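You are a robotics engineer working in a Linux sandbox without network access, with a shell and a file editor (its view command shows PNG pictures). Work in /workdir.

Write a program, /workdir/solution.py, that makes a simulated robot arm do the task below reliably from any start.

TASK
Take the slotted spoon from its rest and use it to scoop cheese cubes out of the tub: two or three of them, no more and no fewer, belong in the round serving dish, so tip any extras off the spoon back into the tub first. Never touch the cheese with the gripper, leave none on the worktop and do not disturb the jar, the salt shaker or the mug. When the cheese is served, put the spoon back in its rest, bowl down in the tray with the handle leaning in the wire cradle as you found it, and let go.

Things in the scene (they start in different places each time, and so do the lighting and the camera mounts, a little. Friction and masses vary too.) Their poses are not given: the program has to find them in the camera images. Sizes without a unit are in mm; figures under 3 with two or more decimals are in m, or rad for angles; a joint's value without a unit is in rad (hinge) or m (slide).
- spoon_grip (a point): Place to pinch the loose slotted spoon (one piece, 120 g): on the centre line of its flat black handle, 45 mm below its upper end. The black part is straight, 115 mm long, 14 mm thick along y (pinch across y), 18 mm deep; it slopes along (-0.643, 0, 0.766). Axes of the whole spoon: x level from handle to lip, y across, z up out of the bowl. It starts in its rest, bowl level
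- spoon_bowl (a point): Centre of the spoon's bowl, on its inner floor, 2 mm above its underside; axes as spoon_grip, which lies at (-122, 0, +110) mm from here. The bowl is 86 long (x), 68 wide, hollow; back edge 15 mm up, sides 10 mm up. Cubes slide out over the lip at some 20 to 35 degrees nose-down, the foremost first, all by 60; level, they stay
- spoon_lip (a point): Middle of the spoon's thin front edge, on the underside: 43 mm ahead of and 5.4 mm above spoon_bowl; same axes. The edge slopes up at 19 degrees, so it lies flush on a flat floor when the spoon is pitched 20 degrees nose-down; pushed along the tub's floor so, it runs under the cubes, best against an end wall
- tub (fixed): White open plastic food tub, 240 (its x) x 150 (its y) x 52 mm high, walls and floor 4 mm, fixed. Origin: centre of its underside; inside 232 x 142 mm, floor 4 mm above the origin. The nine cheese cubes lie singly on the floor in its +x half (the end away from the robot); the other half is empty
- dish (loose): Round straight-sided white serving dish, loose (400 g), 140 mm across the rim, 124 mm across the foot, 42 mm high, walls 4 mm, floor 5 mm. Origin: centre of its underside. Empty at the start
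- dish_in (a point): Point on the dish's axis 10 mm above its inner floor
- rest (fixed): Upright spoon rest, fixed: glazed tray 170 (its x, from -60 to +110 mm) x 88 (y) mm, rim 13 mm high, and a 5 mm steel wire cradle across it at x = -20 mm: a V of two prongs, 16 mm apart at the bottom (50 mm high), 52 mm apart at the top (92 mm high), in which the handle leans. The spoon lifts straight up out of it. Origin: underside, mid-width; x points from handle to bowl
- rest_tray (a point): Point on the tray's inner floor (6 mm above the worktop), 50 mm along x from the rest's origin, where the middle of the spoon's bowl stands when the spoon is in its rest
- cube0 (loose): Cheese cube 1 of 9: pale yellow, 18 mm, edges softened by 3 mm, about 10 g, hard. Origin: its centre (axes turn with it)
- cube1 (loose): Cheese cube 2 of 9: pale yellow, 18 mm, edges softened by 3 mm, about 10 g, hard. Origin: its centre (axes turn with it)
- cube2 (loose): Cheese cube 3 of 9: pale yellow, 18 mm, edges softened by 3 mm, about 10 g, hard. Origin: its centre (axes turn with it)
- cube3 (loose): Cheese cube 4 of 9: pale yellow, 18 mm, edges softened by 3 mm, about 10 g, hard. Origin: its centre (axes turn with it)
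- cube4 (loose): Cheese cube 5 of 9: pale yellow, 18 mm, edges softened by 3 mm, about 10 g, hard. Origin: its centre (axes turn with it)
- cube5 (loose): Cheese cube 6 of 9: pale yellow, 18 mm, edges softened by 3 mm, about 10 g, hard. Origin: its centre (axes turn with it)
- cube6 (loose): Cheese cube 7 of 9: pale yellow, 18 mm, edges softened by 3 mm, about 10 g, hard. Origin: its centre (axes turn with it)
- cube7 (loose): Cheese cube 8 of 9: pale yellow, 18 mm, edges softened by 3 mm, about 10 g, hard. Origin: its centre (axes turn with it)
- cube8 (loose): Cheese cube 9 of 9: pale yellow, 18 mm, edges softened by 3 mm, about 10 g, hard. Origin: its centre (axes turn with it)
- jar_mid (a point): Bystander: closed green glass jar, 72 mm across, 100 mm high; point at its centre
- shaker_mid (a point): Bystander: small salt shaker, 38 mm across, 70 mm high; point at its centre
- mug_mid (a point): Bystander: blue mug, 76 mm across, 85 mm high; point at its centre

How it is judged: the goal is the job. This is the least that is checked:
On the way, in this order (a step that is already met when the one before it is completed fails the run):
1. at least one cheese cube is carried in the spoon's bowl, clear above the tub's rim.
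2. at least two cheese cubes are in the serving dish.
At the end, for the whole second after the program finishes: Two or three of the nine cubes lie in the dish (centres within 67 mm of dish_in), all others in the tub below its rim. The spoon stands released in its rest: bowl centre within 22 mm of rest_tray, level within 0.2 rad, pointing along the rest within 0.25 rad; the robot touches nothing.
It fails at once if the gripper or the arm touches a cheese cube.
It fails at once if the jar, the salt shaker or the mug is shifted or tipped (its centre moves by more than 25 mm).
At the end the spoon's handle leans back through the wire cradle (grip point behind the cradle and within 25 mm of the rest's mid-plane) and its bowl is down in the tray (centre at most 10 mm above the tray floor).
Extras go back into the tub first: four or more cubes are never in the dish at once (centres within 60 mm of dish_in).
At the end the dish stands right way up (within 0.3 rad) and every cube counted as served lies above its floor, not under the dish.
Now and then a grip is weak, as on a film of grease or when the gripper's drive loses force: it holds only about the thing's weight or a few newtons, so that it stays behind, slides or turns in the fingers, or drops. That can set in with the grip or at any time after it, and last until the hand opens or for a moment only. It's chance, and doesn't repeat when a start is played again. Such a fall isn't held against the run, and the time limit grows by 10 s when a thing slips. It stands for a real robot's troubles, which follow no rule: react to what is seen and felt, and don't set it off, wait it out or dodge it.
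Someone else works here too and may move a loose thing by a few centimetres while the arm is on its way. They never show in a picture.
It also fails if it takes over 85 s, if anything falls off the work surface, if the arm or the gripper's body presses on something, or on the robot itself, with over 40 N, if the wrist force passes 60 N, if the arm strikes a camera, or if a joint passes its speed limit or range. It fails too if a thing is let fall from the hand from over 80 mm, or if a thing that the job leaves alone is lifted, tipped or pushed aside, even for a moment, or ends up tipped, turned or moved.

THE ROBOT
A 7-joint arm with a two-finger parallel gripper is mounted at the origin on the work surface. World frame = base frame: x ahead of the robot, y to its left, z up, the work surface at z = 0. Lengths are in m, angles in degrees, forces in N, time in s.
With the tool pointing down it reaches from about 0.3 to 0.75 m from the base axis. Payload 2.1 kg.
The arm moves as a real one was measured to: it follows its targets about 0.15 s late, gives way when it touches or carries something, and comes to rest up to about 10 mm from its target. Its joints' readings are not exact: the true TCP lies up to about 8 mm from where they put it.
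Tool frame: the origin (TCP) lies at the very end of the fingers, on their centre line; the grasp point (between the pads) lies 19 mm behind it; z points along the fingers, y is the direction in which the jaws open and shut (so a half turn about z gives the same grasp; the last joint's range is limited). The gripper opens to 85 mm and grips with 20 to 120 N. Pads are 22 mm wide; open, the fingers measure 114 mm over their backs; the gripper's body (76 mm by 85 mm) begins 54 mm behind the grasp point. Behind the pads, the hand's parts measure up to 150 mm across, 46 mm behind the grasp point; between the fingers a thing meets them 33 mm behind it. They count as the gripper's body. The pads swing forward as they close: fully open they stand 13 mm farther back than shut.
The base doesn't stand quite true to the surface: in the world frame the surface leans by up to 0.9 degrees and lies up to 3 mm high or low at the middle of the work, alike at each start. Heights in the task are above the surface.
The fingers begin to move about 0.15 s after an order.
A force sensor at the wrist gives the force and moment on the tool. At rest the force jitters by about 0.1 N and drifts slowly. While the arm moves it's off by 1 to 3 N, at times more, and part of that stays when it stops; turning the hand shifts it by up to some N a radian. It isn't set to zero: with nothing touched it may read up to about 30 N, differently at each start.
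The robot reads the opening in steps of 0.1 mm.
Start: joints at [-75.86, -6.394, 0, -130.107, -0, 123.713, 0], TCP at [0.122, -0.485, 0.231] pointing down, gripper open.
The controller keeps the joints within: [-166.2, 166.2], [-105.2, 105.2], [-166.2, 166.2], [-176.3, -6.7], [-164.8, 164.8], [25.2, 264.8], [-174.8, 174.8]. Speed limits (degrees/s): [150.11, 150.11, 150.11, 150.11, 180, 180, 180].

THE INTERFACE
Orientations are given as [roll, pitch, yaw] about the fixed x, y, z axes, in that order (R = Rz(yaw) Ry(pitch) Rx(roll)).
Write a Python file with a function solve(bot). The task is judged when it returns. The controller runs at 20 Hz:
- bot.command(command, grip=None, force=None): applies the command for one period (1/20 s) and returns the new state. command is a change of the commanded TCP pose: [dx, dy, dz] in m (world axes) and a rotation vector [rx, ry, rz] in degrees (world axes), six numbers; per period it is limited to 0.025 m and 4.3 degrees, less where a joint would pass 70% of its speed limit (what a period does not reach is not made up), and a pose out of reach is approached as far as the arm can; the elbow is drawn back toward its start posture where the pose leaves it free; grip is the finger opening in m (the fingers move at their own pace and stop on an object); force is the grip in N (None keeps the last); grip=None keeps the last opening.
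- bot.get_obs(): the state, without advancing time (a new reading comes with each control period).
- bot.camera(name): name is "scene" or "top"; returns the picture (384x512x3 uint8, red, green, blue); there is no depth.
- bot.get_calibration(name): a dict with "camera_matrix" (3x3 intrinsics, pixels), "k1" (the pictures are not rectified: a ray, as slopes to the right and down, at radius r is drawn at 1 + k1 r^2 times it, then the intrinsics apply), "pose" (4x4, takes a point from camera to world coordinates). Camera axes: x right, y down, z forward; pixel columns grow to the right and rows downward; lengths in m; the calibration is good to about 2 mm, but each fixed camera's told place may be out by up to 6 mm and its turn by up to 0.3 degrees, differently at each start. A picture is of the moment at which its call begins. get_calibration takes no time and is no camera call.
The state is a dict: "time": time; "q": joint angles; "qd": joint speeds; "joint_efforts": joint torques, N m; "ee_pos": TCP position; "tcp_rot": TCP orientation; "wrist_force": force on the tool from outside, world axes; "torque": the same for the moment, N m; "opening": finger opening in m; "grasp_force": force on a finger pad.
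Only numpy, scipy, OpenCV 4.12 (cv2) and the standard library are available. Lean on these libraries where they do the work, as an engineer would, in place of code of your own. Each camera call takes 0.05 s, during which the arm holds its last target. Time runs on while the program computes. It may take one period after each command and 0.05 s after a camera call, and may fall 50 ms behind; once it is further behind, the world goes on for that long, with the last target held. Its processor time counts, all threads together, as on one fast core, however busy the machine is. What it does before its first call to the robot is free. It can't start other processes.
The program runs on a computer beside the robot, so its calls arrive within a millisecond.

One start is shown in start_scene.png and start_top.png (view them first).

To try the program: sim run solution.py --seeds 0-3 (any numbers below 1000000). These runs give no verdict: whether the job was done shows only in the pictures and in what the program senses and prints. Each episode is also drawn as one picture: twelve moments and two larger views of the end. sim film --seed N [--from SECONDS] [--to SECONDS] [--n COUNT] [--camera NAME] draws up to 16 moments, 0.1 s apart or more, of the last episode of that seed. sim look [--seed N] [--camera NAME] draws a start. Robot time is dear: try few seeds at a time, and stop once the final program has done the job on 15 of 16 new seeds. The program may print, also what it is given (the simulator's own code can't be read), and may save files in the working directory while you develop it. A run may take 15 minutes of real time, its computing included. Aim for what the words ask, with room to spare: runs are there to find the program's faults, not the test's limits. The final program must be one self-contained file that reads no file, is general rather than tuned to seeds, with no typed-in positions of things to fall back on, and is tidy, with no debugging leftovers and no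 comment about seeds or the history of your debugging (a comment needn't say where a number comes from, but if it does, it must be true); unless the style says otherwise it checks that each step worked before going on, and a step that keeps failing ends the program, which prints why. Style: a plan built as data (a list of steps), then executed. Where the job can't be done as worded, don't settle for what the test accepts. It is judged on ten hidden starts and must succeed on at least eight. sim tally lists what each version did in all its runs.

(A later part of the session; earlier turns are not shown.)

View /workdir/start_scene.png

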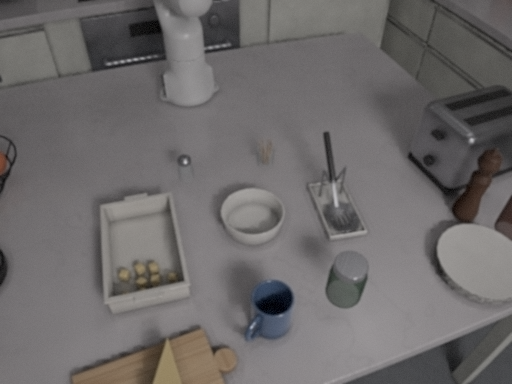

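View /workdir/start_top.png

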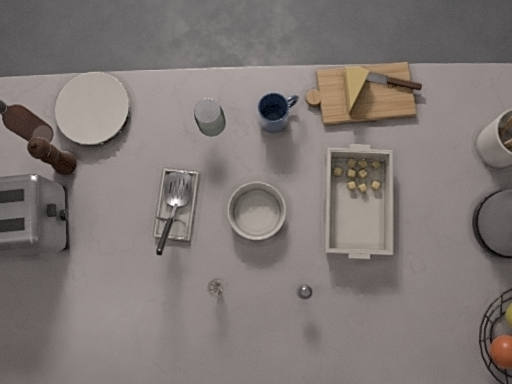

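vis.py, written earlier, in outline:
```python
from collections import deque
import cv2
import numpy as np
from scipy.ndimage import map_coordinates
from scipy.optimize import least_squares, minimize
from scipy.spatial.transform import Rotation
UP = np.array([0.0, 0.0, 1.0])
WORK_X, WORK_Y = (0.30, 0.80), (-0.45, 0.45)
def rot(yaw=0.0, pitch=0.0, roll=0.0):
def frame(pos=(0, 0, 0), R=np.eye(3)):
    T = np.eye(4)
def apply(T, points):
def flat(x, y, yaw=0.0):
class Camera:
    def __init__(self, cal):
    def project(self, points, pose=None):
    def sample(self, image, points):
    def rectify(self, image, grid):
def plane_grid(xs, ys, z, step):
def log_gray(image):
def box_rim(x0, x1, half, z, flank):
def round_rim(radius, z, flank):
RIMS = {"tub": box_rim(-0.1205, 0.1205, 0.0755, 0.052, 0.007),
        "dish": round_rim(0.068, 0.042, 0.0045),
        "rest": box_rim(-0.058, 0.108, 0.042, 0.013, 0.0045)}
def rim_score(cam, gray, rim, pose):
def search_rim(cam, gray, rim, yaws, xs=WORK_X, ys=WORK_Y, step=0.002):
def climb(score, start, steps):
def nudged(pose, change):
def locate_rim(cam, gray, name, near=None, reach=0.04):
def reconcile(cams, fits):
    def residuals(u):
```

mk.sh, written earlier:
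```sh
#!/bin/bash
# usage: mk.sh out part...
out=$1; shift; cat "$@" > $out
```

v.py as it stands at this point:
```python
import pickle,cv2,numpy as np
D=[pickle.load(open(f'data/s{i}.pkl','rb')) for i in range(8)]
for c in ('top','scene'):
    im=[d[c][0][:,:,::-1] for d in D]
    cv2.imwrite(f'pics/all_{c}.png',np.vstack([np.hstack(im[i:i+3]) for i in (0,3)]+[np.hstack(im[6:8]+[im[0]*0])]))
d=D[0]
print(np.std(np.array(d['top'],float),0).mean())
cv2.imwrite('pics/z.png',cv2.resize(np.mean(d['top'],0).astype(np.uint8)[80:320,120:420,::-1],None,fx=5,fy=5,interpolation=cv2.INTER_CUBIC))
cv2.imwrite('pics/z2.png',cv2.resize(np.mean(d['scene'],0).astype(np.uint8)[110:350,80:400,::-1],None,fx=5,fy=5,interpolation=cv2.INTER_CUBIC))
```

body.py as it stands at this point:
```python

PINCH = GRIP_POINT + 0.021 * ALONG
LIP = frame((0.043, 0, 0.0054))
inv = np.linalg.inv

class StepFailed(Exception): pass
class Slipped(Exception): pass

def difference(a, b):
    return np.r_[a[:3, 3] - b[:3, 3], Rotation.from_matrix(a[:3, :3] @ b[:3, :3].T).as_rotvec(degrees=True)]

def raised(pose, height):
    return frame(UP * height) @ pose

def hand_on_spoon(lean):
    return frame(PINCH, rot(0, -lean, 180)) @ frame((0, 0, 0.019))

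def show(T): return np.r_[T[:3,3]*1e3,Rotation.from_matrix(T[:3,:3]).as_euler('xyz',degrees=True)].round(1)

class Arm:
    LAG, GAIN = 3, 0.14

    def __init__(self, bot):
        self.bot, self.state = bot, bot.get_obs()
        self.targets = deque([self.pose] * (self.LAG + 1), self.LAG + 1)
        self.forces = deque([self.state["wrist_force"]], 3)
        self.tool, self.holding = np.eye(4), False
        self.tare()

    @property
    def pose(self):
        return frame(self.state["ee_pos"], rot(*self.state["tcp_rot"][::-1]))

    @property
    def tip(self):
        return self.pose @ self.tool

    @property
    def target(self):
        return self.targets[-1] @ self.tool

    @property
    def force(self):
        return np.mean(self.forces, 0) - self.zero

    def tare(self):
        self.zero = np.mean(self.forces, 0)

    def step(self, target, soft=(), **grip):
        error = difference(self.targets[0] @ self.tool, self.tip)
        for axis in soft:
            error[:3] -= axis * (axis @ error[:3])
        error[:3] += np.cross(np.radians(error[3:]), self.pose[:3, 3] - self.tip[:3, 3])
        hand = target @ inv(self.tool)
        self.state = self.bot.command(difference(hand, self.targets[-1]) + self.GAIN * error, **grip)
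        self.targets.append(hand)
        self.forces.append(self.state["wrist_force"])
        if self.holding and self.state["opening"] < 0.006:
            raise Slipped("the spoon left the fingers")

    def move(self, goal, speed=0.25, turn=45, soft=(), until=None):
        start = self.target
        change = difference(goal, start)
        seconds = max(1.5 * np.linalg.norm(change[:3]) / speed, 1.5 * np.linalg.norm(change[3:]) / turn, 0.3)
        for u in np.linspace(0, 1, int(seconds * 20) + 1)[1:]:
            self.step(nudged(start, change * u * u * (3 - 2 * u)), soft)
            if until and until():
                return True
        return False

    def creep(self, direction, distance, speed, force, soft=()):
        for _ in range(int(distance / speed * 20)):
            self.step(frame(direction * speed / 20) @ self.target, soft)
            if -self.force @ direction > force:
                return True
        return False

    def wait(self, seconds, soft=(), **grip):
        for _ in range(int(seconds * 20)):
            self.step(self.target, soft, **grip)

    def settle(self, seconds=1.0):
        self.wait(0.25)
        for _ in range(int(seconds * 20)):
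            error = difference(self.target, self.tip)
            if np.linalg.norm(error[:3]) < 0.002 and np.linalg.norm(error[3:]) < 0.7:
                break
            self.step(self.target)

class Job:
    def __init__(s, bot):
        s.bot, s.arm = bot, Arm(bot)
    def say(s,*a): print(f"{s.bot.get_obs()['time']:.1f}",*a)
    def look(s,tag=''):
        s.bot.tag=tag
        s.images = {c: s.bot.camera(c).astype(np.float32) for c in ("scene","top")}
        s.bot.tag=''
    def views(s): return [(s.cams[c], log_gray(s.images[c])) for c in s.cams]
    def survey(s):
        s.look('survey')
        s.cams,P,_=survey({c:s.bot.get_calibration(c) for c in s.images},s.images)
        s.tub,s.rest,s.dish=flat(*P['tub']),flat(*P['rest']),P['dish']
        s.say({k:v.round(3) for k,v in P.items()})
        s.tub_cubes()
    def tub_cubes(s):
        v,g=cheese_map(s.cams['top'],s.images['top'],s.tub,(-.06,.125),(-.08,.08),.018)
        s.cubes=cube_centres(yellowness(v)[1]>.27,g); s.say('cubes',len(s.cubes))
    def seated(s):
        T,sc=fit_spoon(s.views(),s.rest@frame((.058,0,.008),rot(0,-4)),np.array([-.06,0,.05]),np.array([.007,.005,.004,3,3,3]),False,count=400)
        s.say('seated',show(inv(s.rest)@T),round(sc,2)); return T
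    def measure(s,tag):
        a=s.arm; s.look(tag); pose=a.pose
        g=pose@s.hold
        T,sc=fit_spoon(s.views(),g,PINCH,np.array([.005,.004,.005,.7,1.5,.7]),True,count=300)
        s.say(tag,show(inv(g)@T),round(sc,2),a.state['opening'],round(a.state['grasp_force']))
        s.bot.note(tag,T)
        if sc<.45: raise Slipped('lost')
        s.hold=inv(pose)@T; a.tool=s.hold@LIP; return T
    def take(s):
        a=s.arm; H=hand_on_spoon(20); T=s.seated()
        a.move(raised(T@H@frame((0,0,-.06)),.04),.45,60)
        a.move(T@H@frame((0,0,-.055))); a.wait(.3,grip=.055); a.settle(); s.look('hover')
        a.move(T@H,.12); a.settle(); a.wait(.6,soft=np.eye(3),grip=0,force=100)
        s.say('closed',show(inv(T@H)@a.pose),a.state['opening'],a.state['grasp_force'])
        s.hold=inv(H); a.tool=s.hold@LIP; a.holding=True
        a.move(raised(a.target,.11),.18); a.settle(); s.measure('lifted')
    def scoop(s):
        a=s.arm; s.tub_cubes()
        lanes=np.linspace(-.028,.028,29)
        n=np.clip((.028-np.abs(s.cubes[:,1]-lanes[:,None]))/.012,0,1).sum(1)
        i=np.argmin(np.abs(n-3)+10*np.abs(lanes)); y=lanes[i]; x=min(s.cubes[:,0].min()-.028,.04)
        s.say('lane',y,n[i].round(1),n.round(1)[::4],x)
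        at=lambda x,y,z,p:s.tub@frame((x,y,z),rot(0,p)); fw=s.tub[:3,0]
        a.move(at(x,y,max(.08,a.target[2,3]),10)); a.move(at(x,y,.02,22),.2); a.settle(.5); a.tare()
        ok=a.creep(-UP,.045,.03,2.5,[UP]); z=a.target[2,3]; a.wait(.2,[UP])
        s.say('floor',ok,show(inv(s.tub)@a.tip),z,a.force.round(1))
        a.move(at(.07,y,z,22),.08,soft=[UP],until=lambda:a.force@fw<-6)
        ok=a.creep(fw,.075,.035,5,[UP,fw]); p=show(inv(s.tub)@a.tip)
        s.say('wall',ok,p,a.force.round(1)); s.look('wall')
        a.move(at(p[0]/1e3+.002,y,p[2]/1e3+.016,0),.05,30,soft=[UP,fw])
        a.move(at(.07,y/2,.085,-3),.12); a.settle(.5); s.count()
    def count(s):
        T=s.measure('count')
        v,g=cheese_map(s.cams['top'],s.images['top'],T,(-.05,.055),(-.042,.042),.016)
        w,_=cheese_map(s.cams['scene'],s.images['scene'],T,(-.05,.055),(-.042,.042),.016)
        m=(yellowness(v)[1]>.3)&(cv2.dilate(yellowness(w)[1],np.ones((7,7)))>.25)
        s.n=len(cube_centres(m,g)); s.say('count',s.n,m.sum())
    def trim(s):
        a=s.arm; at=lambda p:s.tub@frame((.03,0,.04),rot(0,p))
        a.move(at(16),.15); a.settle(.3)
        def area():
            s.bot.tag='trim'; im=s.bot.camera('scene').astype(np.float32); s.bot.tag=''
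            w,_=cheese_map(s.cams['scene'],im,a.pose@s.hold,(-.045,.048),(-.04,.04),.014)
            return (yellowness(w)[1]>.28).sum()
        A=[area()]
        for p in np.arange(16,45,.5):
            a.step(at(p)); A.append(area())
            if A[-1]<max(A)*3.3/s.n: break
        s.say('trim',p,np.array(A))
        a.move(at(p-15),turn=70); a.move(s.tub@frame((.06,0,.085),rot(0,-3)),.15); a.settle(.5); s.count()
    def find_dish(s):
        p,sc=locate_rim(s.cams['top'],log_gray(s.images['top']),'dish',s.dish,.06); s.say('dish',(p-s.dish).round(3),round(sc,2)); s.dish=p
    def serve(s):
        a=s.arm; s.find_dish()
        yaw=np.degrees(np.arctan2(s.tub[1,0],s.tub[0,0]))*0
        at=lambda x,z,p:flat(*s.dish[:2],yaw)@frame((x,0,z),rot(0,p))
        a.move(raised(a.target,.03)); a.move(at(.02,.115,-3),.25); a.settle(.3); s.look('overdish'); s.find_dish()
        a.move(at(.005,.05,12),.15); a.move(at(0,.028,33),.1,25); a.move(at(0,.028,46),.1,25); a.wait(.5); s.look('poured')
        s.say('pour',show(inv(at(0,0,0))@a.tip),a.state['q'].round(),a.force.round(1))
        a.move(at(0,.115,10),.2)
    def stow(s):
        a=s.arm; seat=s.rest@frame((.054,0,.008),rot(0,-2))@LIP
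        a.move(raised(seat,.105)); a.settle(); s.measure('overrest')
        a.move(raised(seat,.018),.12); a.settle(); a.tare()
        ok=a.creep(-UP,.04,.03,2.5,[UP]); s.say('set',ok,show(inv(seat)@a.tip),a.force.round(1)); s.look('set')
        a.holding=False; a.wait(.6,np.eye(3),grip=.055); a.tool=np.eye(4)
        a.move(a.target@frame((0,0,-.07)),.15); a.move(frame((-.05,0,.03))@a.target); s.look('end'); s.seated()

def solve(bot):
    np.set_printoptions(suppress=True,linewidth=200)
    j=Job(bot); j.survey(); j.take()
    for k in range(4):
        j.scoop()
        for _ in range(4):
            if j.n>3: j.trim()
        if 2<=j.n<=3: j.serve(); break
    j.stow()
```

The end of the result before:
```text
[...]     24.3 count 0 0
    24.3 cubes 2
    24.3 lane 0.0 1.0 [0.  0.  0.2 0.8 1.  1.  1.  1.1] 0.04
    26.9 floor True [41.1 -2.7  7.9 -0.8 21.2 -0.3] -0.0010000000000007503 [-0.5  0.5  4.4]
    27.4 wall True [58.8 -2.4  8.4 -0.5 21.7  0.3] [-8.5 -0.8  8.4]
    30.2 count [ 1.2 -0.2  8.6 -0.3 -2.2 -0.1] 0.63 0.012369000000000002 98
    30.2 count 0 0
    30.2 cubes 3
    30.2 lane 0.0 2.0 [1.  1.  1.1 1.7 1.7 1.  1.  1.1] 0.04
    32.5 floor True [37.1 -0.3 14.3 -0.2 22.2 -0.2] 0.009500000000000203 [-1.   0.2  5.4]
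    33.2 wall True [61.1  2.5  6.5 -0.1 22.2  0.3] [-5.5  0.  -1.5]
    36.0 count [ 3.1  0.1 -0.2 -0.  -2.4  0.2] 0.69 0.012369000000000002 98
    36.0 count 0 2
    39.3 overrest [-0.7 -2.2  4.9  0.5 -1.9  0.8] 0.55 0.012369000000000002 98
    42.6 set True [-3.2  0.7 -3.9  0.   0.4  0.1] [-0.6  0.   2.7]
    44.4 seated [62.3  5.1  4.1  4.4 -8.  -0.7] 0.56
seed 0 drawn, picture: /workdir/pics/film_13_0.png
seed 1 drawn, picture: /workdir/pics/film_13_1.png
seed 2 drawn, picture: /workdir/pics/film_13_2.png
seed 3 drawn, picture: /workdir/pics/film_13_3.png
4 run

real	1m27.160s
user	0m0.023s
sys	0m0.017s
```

```bash
cd /workdir; cat > t4.py <<'E'
from vis import *
exec(open('sp.py').read());exec(open('cu.py').read())
import pickle,time
D=[pickle.load(open(f'data/s{i}.pkl','rb')) for i in range(8)]
cols=[]
for d in D:
    ims={c:d[c][0].astype(np.float32) for c in('top','scene')}
    cams,P,f=survey({c:d[c+'_cal'] for c in ims},ims)
    v,g=cheese_map(cams['top'],ims['top'],flat(*P['tub']),(-.0,.125),(-.08,.08),.018)
    a,h=yellowness(v); h2=np.log((v[...,:2].mean(2)+8)/(v[...,2]+8))
    print(a.max().round(),h.max().round(2),np.median(h).round(2),h2.max().round(2),np.median(h2).round(2),v.reshape(-1,3)[a.argmax()].round())
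    G=lambda x:np.dstack([x]*3)
    cols.append(np.vstack([v[...,::-1]*1.4,G(a*5),G(h*500),G((h2-np.median(h2))*500)]))
cv2.imwrite('pics/z.png',cv2.resize(np.clip(np.hstack(cols),0,255).astype(np.uint8),None,fx=1.5,fy=1.5))
E
python3 t4.py
cat > ov.py <<'E'
import pickle,sys
from vis import *
exec(open('sp.py').read())
L=pickle.load(open(sys.argv[1],'rb')); names=sys.argv[2].split(',')
cams,P,f=survey(L['cal'],{c:L['im'][0][c].astype(np.float32) for c in('top','scene')})
N={n[0]:n[2] for n in L['notes']}
tiles=[]
for i,s in enumerate(L['im']):
    if not any(n in s['name'] for n in names) and str(i) not in names: continue
    for c in('top','scene'):
        if c not in s: continue
        cam=cams[c]; p=s['st']['ee_pos']+[.08,0,-.08]; u,v=cam.project(p); k=3.5 if c=='top' else 2.6
        M=np.array([[k,0,200-k*u],[0,k,180-k*v]])
        t=cv2.convertScaleAbs(cv2.warpAffine(s[c][:,:,::-1],M,(400,360),flags=cv2.INTER_CUBIC),alpha=1.4)
        if i in N:
            pts=np.vstack([BOWL,GRIP_POINT+np.outer([-.07,-.02,.045],ALONG)])
            for q in cam.project(apply(N[i],pts)): cv2.circle(t,tuple(int(round(x)) for x in M@[*q,1]),1,(0,0,255),-1)
        cv2.putText(t,f"{i} {s['name']} {s['st']['time']:.1f}",(5,20),0,.6,(0,0,255),2); tiles.append(t)
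tiles=tiles[:20]
while len(tiles)%4: tiles.append(tiles[0]*0)
cv2.imwrite('pics/z2.png',np.vstack([np.hstack(tiles[i:i+4]) for i in range(0,len(tiles),4)]))
E
python3 ov.py data/r57459_0.pkl hover,lifted,count,overrest,set,end
```

View /workdir/pics/z.png

View /workdir/pics/z2.png

```text
39.0 0.46 0.05 0.56 0.07 [159. 141. 102.]
40.0 0.58 0.11 0.67 0.11 [167. 149. 109.]
33.0 0.51 0.04 0.63 0.06 [139. 123.  90.]
38.0 0.47 0.08 0.54 0.09 [154. 137.  99.]
35.0 0.5 0.05 0.64 0.08 [152. 134. 100.]
35.0 0.53 0.04 0.63 0.05 [143. 128.  93.]
31.0 0.39 0.05 0.49 0.07 [138. 123.  92.]
34.0 0.34 0.03 0.42 0.05 [154. 137. 103.]
```

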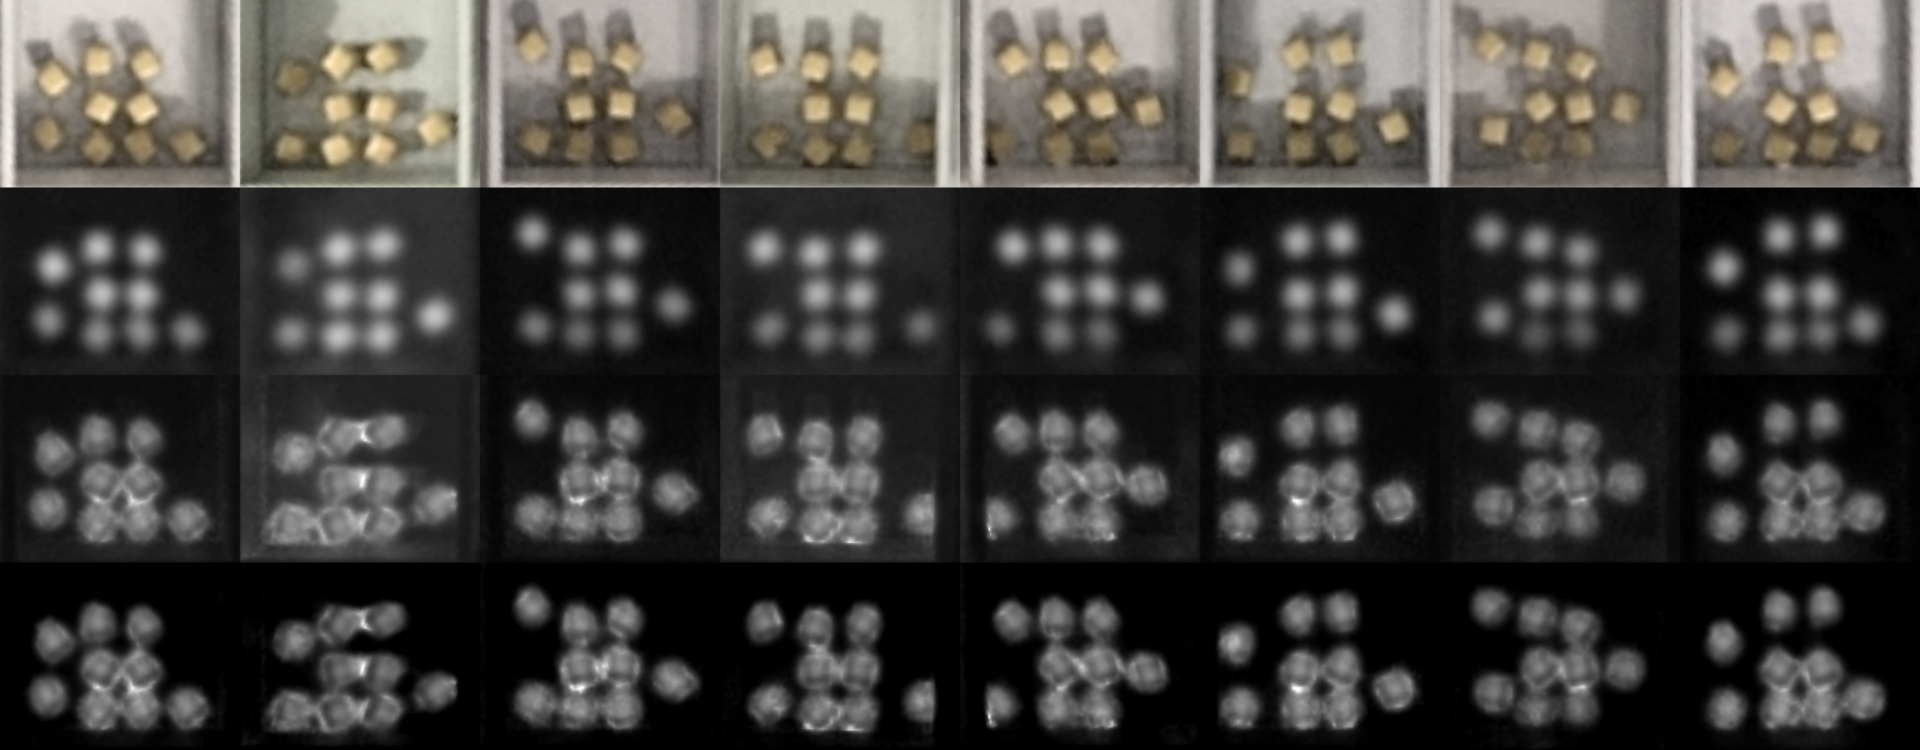

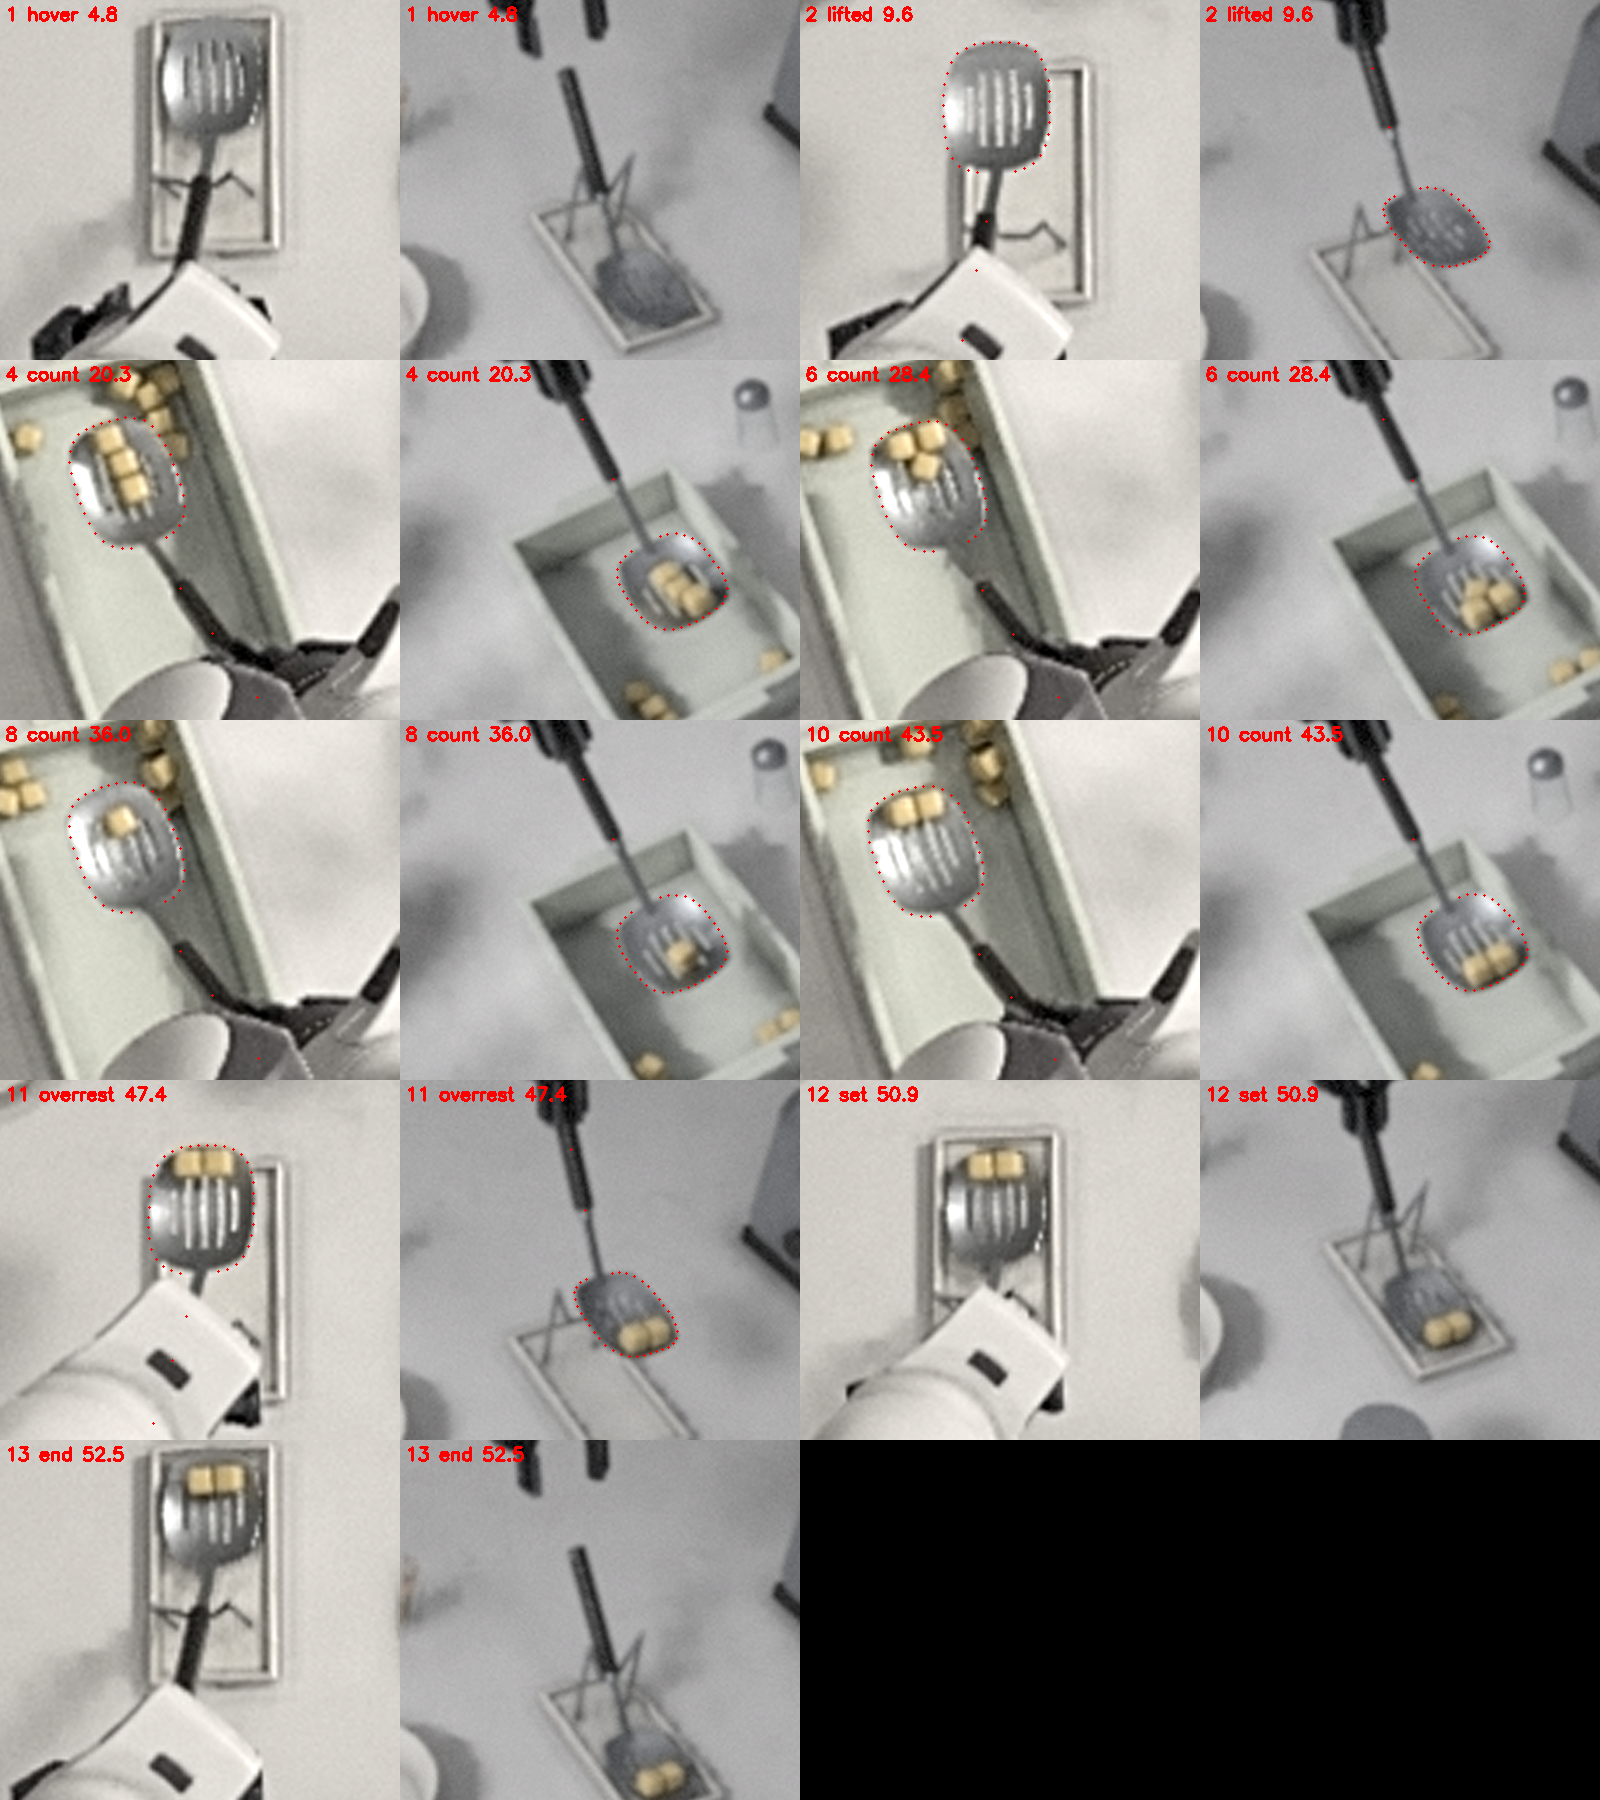

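```bash
cd /workdir; cat > cu.py <<'E'

def blur(image, sigma):
    return cv2.GaussianBlur(image, (0, 0), sigma)

def cheese_map(cam, image, pose, xs, ys, z):
    """Yellow in excess of the background's tint, and brightness, on a 1 mm grid in a plane of the given frame."""
    grid = plane_grid(xs, ys, z, 0.001)
    view = cam.rectify(image, apply(pose, grid))
    light = view.mean(2) + 4
    yellow = view[..., :2].mean(2) - view[..., 2]
    soft = blur(light, 4)
    return yellow - np.percentile(yellow / soft, 30) * soft, light, grid

def cube_centres(yellow, light, grid):
    hue = blur(yellow, 2) / blur(light, 4)
    peak = blur(yellow, 2) - blur(yellow, 6)
    found = (peak == cv2.dilate(peak, np.ones((13, 13)))) & (hue > 0.14) & (peak > 1)
    return grid[found][:, :2]

def cheese_area(yellow, light):
    weight = np.maximum(yellow - 0.5 * yellow.max(), 0) + 1e-9
    return np.maximum(yellow, 0).sum() / np.average(light, weights=weight)
E
cat > t5.py <<'E'
from vis import *
exec(open('sp.py').read());exec(open('cu.py').read())
import pickle,sys
tiles=[]
for fn in sys.argv[1:]:
    L=pickle.load(open(fn,'rb')); F=lambda s,c:s[c].astype(np.float32)
    cams,P,f=survey(L['cal'],{c:F(L['im'][0],c) for c in('top','scene')})
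    m=cheese_map(cams['top'],F(L['im'][0],'top'),flat(*P['tub']),(-.02,.125),(-.08,.08),.018)
    print(fn,len(cube_centres(*m)),cheese_area(*m[:2])/9)
    for i,tag,T in L['notes']:
        if tag not in('count','lifted'): continue
        row=[];txt=''
        for c in cams:
            m=cheese_map(cams[c],F(L['im'][i],c),T,(-.05,.056),(-.045,.045),.016)
            C=cube_centres(*m); v=cams[c].rectify(F(L['im'][i],c),apply(T,m[2]))[...,::-1]*1.4
            for x,y in C: cv2.circle(v,(int((y+.045)*1e3),int((x+.05)*1e3)),1,(0,0,255),-1)
            row+=[np.hstack([v,np.dstack([m[0]*5]*3)])]; txt+=f' {len(C)} {cheese_area(*m[:2]):.0f}'
        t=cv2.resize(np.clip(np.vstack(row),0,255).astype(np.uint8),None,fx=1.4,fy=1.4); cv2.putText(t,txt,(100,15),0,.5,(0,255,0),1); tiles.append(t)
while len(tiles)%7: tiles.append(tiles[0]*0)
cv2.imwrite('pics/z.png',np.vstack([np.hstack(tiles[i:i+7]) for i in range(0,len(tiles),7)]))
E
python3 t5.py data/r*.pkl
```

View /workdir/pics/z.png

```text
data/r57459_0.pkl 9 128.45264
data/r68852_0.pkl 9 119.16861
data/r75108_0.pkl 9 122.68049
data/r81875_0.pkl 9 118.387955
```

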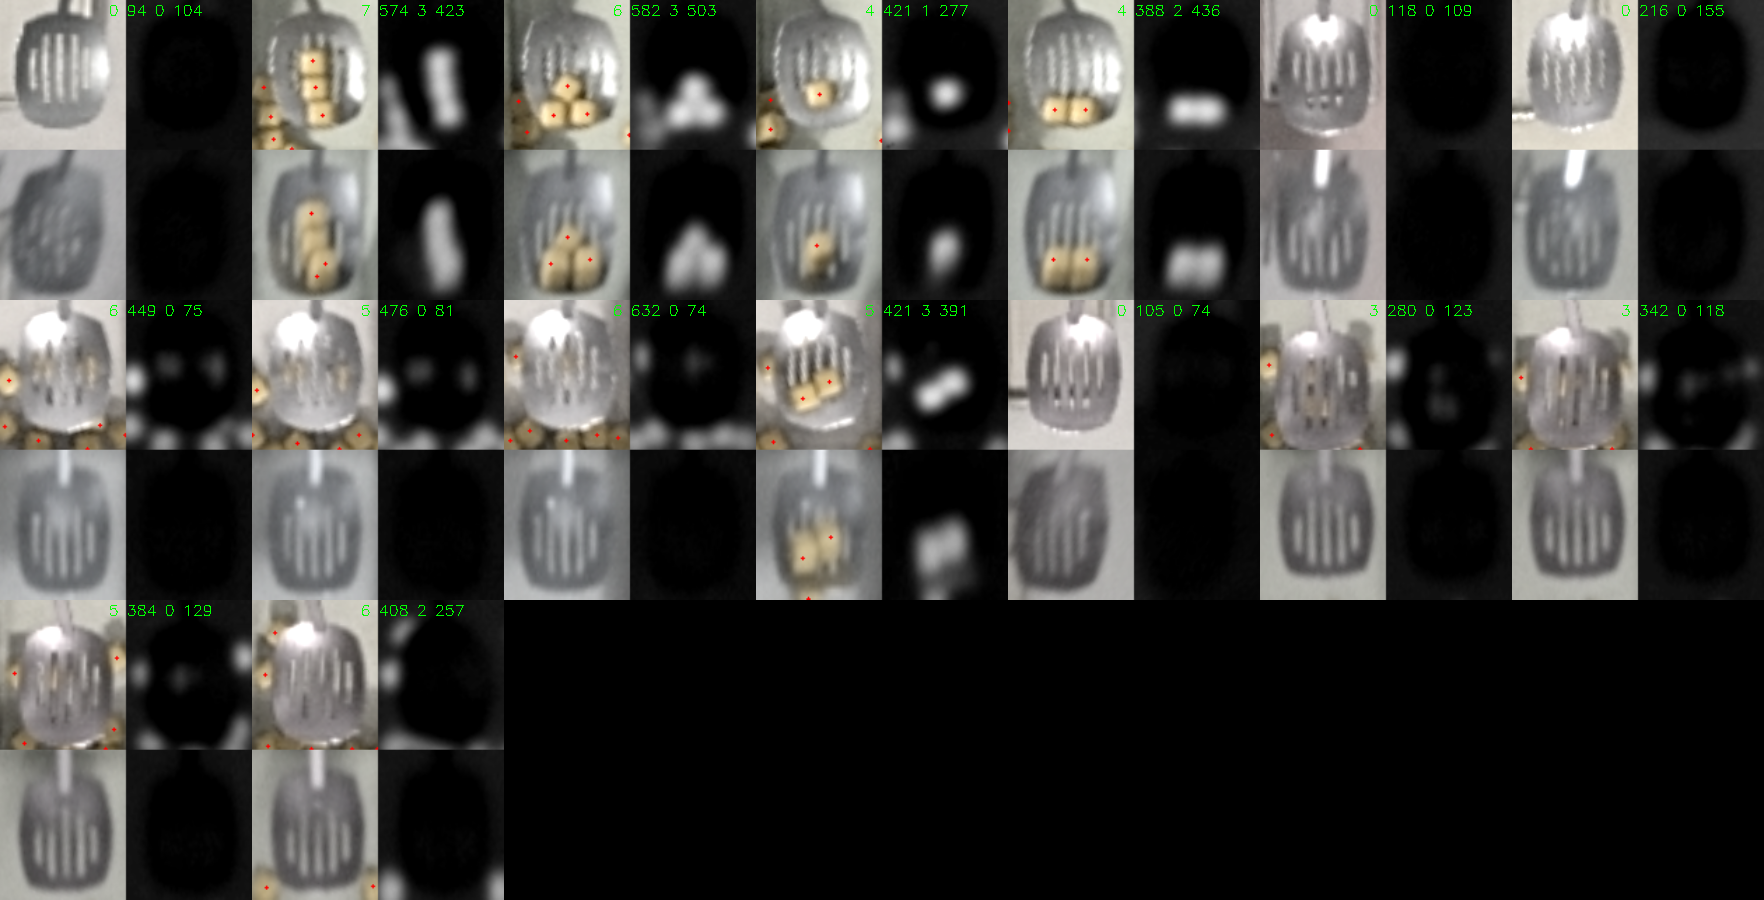

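```bash
cd /workdir; python3 - <<'E'
s=open('body.py').read()
s=s.replace("""v,g=cheese_map(s.cams['top'],s.images['top'],s.tub,(-.06,.125),(-.08,.08),.018)
        s.cubes=cube_centres(yellowness(v)[1]>.27,g);""","""s.cubes=cube_centres(*cheese_map(s.cams['top'],s.images['top'],s.tub,(-.06,.125),(-.08,.08),.018));""")
a=s.index("        v,g=cheese_map(s.cams['top'],s.images['top'],T"); b=s.index("    def trim")
s=s[:a]+"""        s.n,ar=s.load(T); s.say('count',s.n,ar)
    def load(s,T):
        (y,l,g),(y2,l2,_)=[cheese_map(s.cams[c],s.images[c],T,(-.05,.058),(-.045,.045),.016) for c in('top','scene')]
        both=cv2.dilate((blur(y2,2)/blur(l2,4)>.16).astype(np.uint8),np.ones((9,9)))
        C=cube_centres(y,l,g); C=[c for c in C if both[int(round((c[0]+.05)*1e3)),int(round((c[1]+.045)*1e3))]]
        return len(C),cheese_area(y*both,l)/120
"""+s[b:]
s=s.replace("w,_=cheese_map(s.cams['scene'],im,a.pose@s.hold,(-.045,.048),(-.04,.04),.014)\n            return (yellowness(w)[1]>.28).sum()","y,l,_=cheese_map(s.cams['scene'],im,a.pose@s.hold,(-.045,.048),(-.04,.04),.014)\n            return int((blur(y,2)/blur(l,4)>.16).sum())")
s=s.replace("np.abs(n-3)","np.abs(n-6)")
s=s.replace("a.move(at(x,y,max(.08,a.target[2,3]),10)); a.move","""
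        if np.linalg.norm(a.target[:2,3]-s.tub[:2,3])>.13: a.move(at(.04,y,a.target[2,3],3)); a.settle(.3); s.measure('overtub')
        a.move""")
s=s.replace("a.move(at(.07,y/2,.085,-3),.12)","a.move(at(.05,y/2,.085,-5),.12)").replace("s.tub@frame((.06,0,.085),rot(0,-3))","s.tub@frame((.05,0,.085),rot(0,-5))")
s=s.replace("s.look('overdish'); s.find_dish()","s.count(); s.find_dish()")
open('body.py','w').write(s)
E
./mk.sh x.py vis.py sp.py cu.py body.py harness.py; time sim run x.py --seeds 2-5
```

```text
seed 2: ran (36.79 s, 0.34 s of it while the program computed)
  peaks (forces smoothed over 0.04 s; joint_speed as a share of its limit): {'wrist_N': 13.9, 'joint_speed': 0.86}
  printed:
    log 68852
    0.3 {'tub': array([  0.579,   0.217, -14.041]), 'dish': array([ 0.599, -0.209,  0.036]), 'rest': array([ 0.579,  0.009, -8.23 ])}
    0.3 cubes 9
    0.4 seated [59.3 -1.   4.6 -0.2 -4.3 -0.2] 0.73
    6.5 closed [ 2.4  0.2  0.3 -0.5  0.2 -0.2] 0.012635 96.66322231292725
    8.7 lifted [-2.8  1.7  1.   0.1 -0.4  0.3] 0.75 0.012635 97
    8.7 cubes 9
    8.7 lane 0.0019999999999999983 6.0 [4.8 3.6 3.2 5.2 5.5 3.5 3.  3.6] 0.0020000000000000816
    10.7 overtub [ 2.8 -1.2  2.7  0.  -1.8 -0.2] 0.61 0.012635 97
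    13.4 floor True [ 3.4  2.8  4.4  0.5 21.3  0.2] -0.007000000000000034 [-1.9 -0.1  5.8]
    16.3 wall True [113.5   1.1   7.   -0.5  22.4   0. ] [-5.   1.4  8. ]
    19.4 count [ 0.2 -1.7 -0.3 -0.1  0.3 -0.2] 0.75 0.012635 97
    19.4 count 3 3.1874793
    19.4 dish [ 0. -0.  0.] 0.85
    22.8 count [-2.6  6.2 -4.5  0.2  0.5  0.5] 0.72 0.012635 97
    22.8 count 3 3.2804446
    22.8 dish [ 0. -0.  0.] 0.8
    26.0 pour [-0.  -5.5 26.7 -0.2 47.5 -0.5] [ -8.  40. -14. -66.  -1.  78. -20.] [-0.4 -0.1  0.1]
    29.9 overrest [ 4.3 -0.9 10.1  0.2 -2.  -0. ] 0.57 0.012635 101
    33.6 set False [  0.6   1.3 -11.3   0.   -0.3   0.2] [-0.   0.4  1. ]
    35.4 seated [75.3 -0.8  8.4 -0.4 -7.5 -0.1] 0.68
seed 3: ran (35.84 s, 0.34 s of it while the program computed)
  peaks (forces smoothed over 0.04 s; joint_speed as a share of its limit): {'wrist_N': 14.49, 'joint_speed': 0.79}; upsets: ['dish was moved 25 mm at 3.3 s']
  printed:
    log 81875
    0.3 {'tub': array([ 0.568, -0.222,  2.722]), 'dish': array([ 0.607, -0.011,  0.083]), 'rest': array([0.573, 0.212, 0.434])}
    0.3 cubes 9
    0.4 seated [57.8 -1.3 11.1  1.6 -5.9 -1.3] 0.57
    6.7 closed [-0.7 -3.2 -2.1  0.5  0.1  0.1] 0.012502000000000001 97.19232201576233
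    8.9 lifted [-9.1 -4.1 -9.7 -0.2  2.1 -0. ] 0.53 0.012502000000000001 97
    8.9 cubes 9
    8.9 lane 0.0 5.9 [4.2 3.1 3.7 5.7 5.  3.1 3.  3.2] 0.01200000000000009
    12.1 overtub [ -2.2   6.2 -12.    0.4   0.2   0.6] 0.66 0.012502000000000001 97
    14.6 floor True [13.7 -2.8  4.9 -0.8 21.2 -0.4] -0.005500000000000033 [-1.5  0.9  5.5]
    17.2 wall True [110.7   0.4   7.4   0.4  22.6  -0.1] [-5.3 -0.5  7.8]
    20.2 count [-0.5 -0.2  2.7  0.  -0.6  0.1] 0.75 0.012502000000000001 97
    20.2 count 3 3.1853168
    20.2 dish [-0.01   0.022  0.   ] 0.72
    22.5 count [-14.3  -0.4  -7.7  -0.1   1.5  -0.1] 0.71 0.012502000000000001 97
    22.5 count 3 2.930578
    22.5 dish [0. 0. 0.] 0.69
    25.7 pour [ 1.3 -1.4 26.9 -0.6 47.5 -0.3] [ -7.  31.  10. -79.  -5.  85.   4.] [-0.1  0.4  0.5]
    29.2 overrest [-1.   0.1  1.8  0.   0.1  0. ] 0.52 0.012236 112
    32.7 set True [-0.6 -1.9 -6.5 -0.3 -0.2 -0. ] [-1.4 -0.3  3.6]
    34.5 seated [77.4 -6.6 18.2 -1.  -9.7 -1.8] 0.59
seed 4: ran (38.49 s, 0.34 s of it while the program computed)
  peaks (forces smoothed over 0.04 s; joint_speed as a share of its limit): {'wrist_N': 13.79, 'joint_speed': 0.87}
  printed:
    log 58491
    0.3 {'tub': array([  0.616,   0.221, -14.636]), 'dish': array([ 0.594, -0.223,  0.015]), 'rest': array([ 0.61 ,  0.002, -0.859])}
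    0.3 cubes 9
    0.4 seated [59.5 -2.2  8.5  0.4 -5.5 -1.5] 0.65
    6.8 closed [ 1.  -1.4 -1.7  0.2  0.4 -0.1] 0.012768000000000002 97.17760562896729
    8.9 lifted [-0.9  0.9 -4.1  0.2  0.3  0.3] 0.75 0.012768000000000002 97
    8.9 cubes 9
    8.9 lane 0.0 6.0 [4.1 3.3 3.5 5.5 5.1 3.1 3.2 3.9] 0.009000000000000088
    10.9 overtub [ 4.2 -1.4  3.6  0.3 -1.9  0.2] 0.62 0.012768000000000002 97
    13.5 floor True [10.2 -0.9  7.7  0.3 21.3 -0. ] -0.004000000000000115 [-1.6  0.2  5.3]
    16.3 wall True [114.8  -0.7  10.5  -0.4  22.5  -0. ] [-5.   1.5  7.6]
    19.4 count [-0.  -2.2 -1.2 -0.1  0.4 -0.3] 0.72 0.012768000000000002 97
    19.4 count 4 4.213527
    20.9 trim 17.0 [1736 1717 1763 1398]
    22.5 count [ 0.5 -1.4  1.7 -0.3  0.1 -0.4] 0.7 0.012635 107
    22.5 count 3 2.0826812
    22.5 dish [0. 0. 0.] 0.68
    26.0 count [-5.   7.4 -5.5  0.1  0.8  0.4] 0.69 0.012635 107
    26.0 count 2 2.0096376
    26.0 dish [ 0. -0.  0.] 0.61
    29.2 pour [-0.3 -5.3 26.6 -0.  47.5 -0.4] [ -9.  38. -14. -69.  -2.  79. -21.] [ 0.4  0.3 -0.1]
    32.6 overrest [ 4.1  1.1 13.9  0.4 -3.   0.7] 0.59 0.012635 112
    35.4 set False [  2.3   2.8 -10.9   0.   -0.4   0.2] [0.4 1.7 1.3]
    37.1 seated [75.   0.3  7.4 -0.3 -7.4 -0.1] 0.65
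seed 5: ran (31.41 s, 0.26 s of it while the program computed)
  peaks (forces smoothed over 0.04 s; joint_speed as a share of its limit): {'wrist_N': 14.85, 'joint_speed': 0.94}
  printed:
    log 67473
    0.3 {'tub': array([ 0.563,  0.013, -7.379]), 'dish': array([0.609, 0.227, 0.001]), 'rest': array([ 0.562, -0.225, -6.269])}
    0.3 cubes 9
    0.4 seated [59.1  2.2  6.3 -2.4 -4.9  2.2] 0.69
    6.4 closed [-0.1  1.5 -2.4 -0.3  0.1 -0.1] 0.012768000000000002 97.0262861251831
    8.6 lifted [ 3.7  2.9  1.   0.3 -1.1  0.4] 0.78 0.012768000000000002 97
    8.6 cubes 9
    8.6 lane 0.0 6.0 [3.6 3.  3.3 5.3 5.3 3.3 3.  3.6] 0.006000000000000085
    10.7 overtub [ 3.4  0.1  1.4  0.2 -1.2  0.2] 0.74 0.012768000000000002 97
    13.4 floor True [ 9.9 -0.1  5.5  0.  21.  -0. ] -0.007000000000000339 [-1.6 -0.2  5.2]
    16.2 wall True [113.5  -0.7   8.3  -0.1  22.7  -0. ] [-5.2  0.2  7.7]
    19.3 count [-1.  -2.9  2.  -0.1 -0.4 -0.2] 0.79 0.012768000000000002 97
    19.3 count 2 1.842037
    19.3 dish [-0. -0.  0.] 0.77
    21.6 count [ 0.8 -0.8 -0.9 -0.   0.3 -0.3] 0.58 0.012768000000000002 97
    21.6 count 2 1.8740069
    21.6 dish [0. 0. 0.] 0.7
    24.8 pour [ 0.9  3.5 27.2  0.2 47.4  0.4] [ 16.  43.   4. -59.   6.  73.  19.] [ 0.7 -0.2  0.1]
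    30.0 overrest [ 5.9 -6.6 10.2 -0.5 -1.6 -0.5] 0.33 0.012768000000000002 103
    Traceback (most recent call last):
      File "/workdir/x.py", line 431, in solve
        try: _solve(r)
             ~~~~~~^^^
      File "/workdir/x.py", line 410, in solve
        j.stow()
        ~~~~~~^^
      File "/workdir/x.py", line 396, in stow
        a.move(raised(seat,.105)); a.settle(); s.measure('overrest')
                                               ~~~~~~~~~^^^^^^^^^^^^
      File "/workdir/x.py", line 336, in measure
        if sc<.45: raise Slipped('lost')
                   ^^^^^^^^^^^^^^^^^^^^^
    program.Slipped: lost
seed 2 drawn, picture: /workdir/pics/film_17_2.png
seed 3 drawn, picture: /workdir/pics/film_17_3.png
seed 4 drawn, picture: /workdir/pics/film_17_4.png
seed 5 drawn, picture: /workdir/pics/film_17_5.png
4 run

real	0m56.338s
user	0m0.028s
sys	0m0.004s
```

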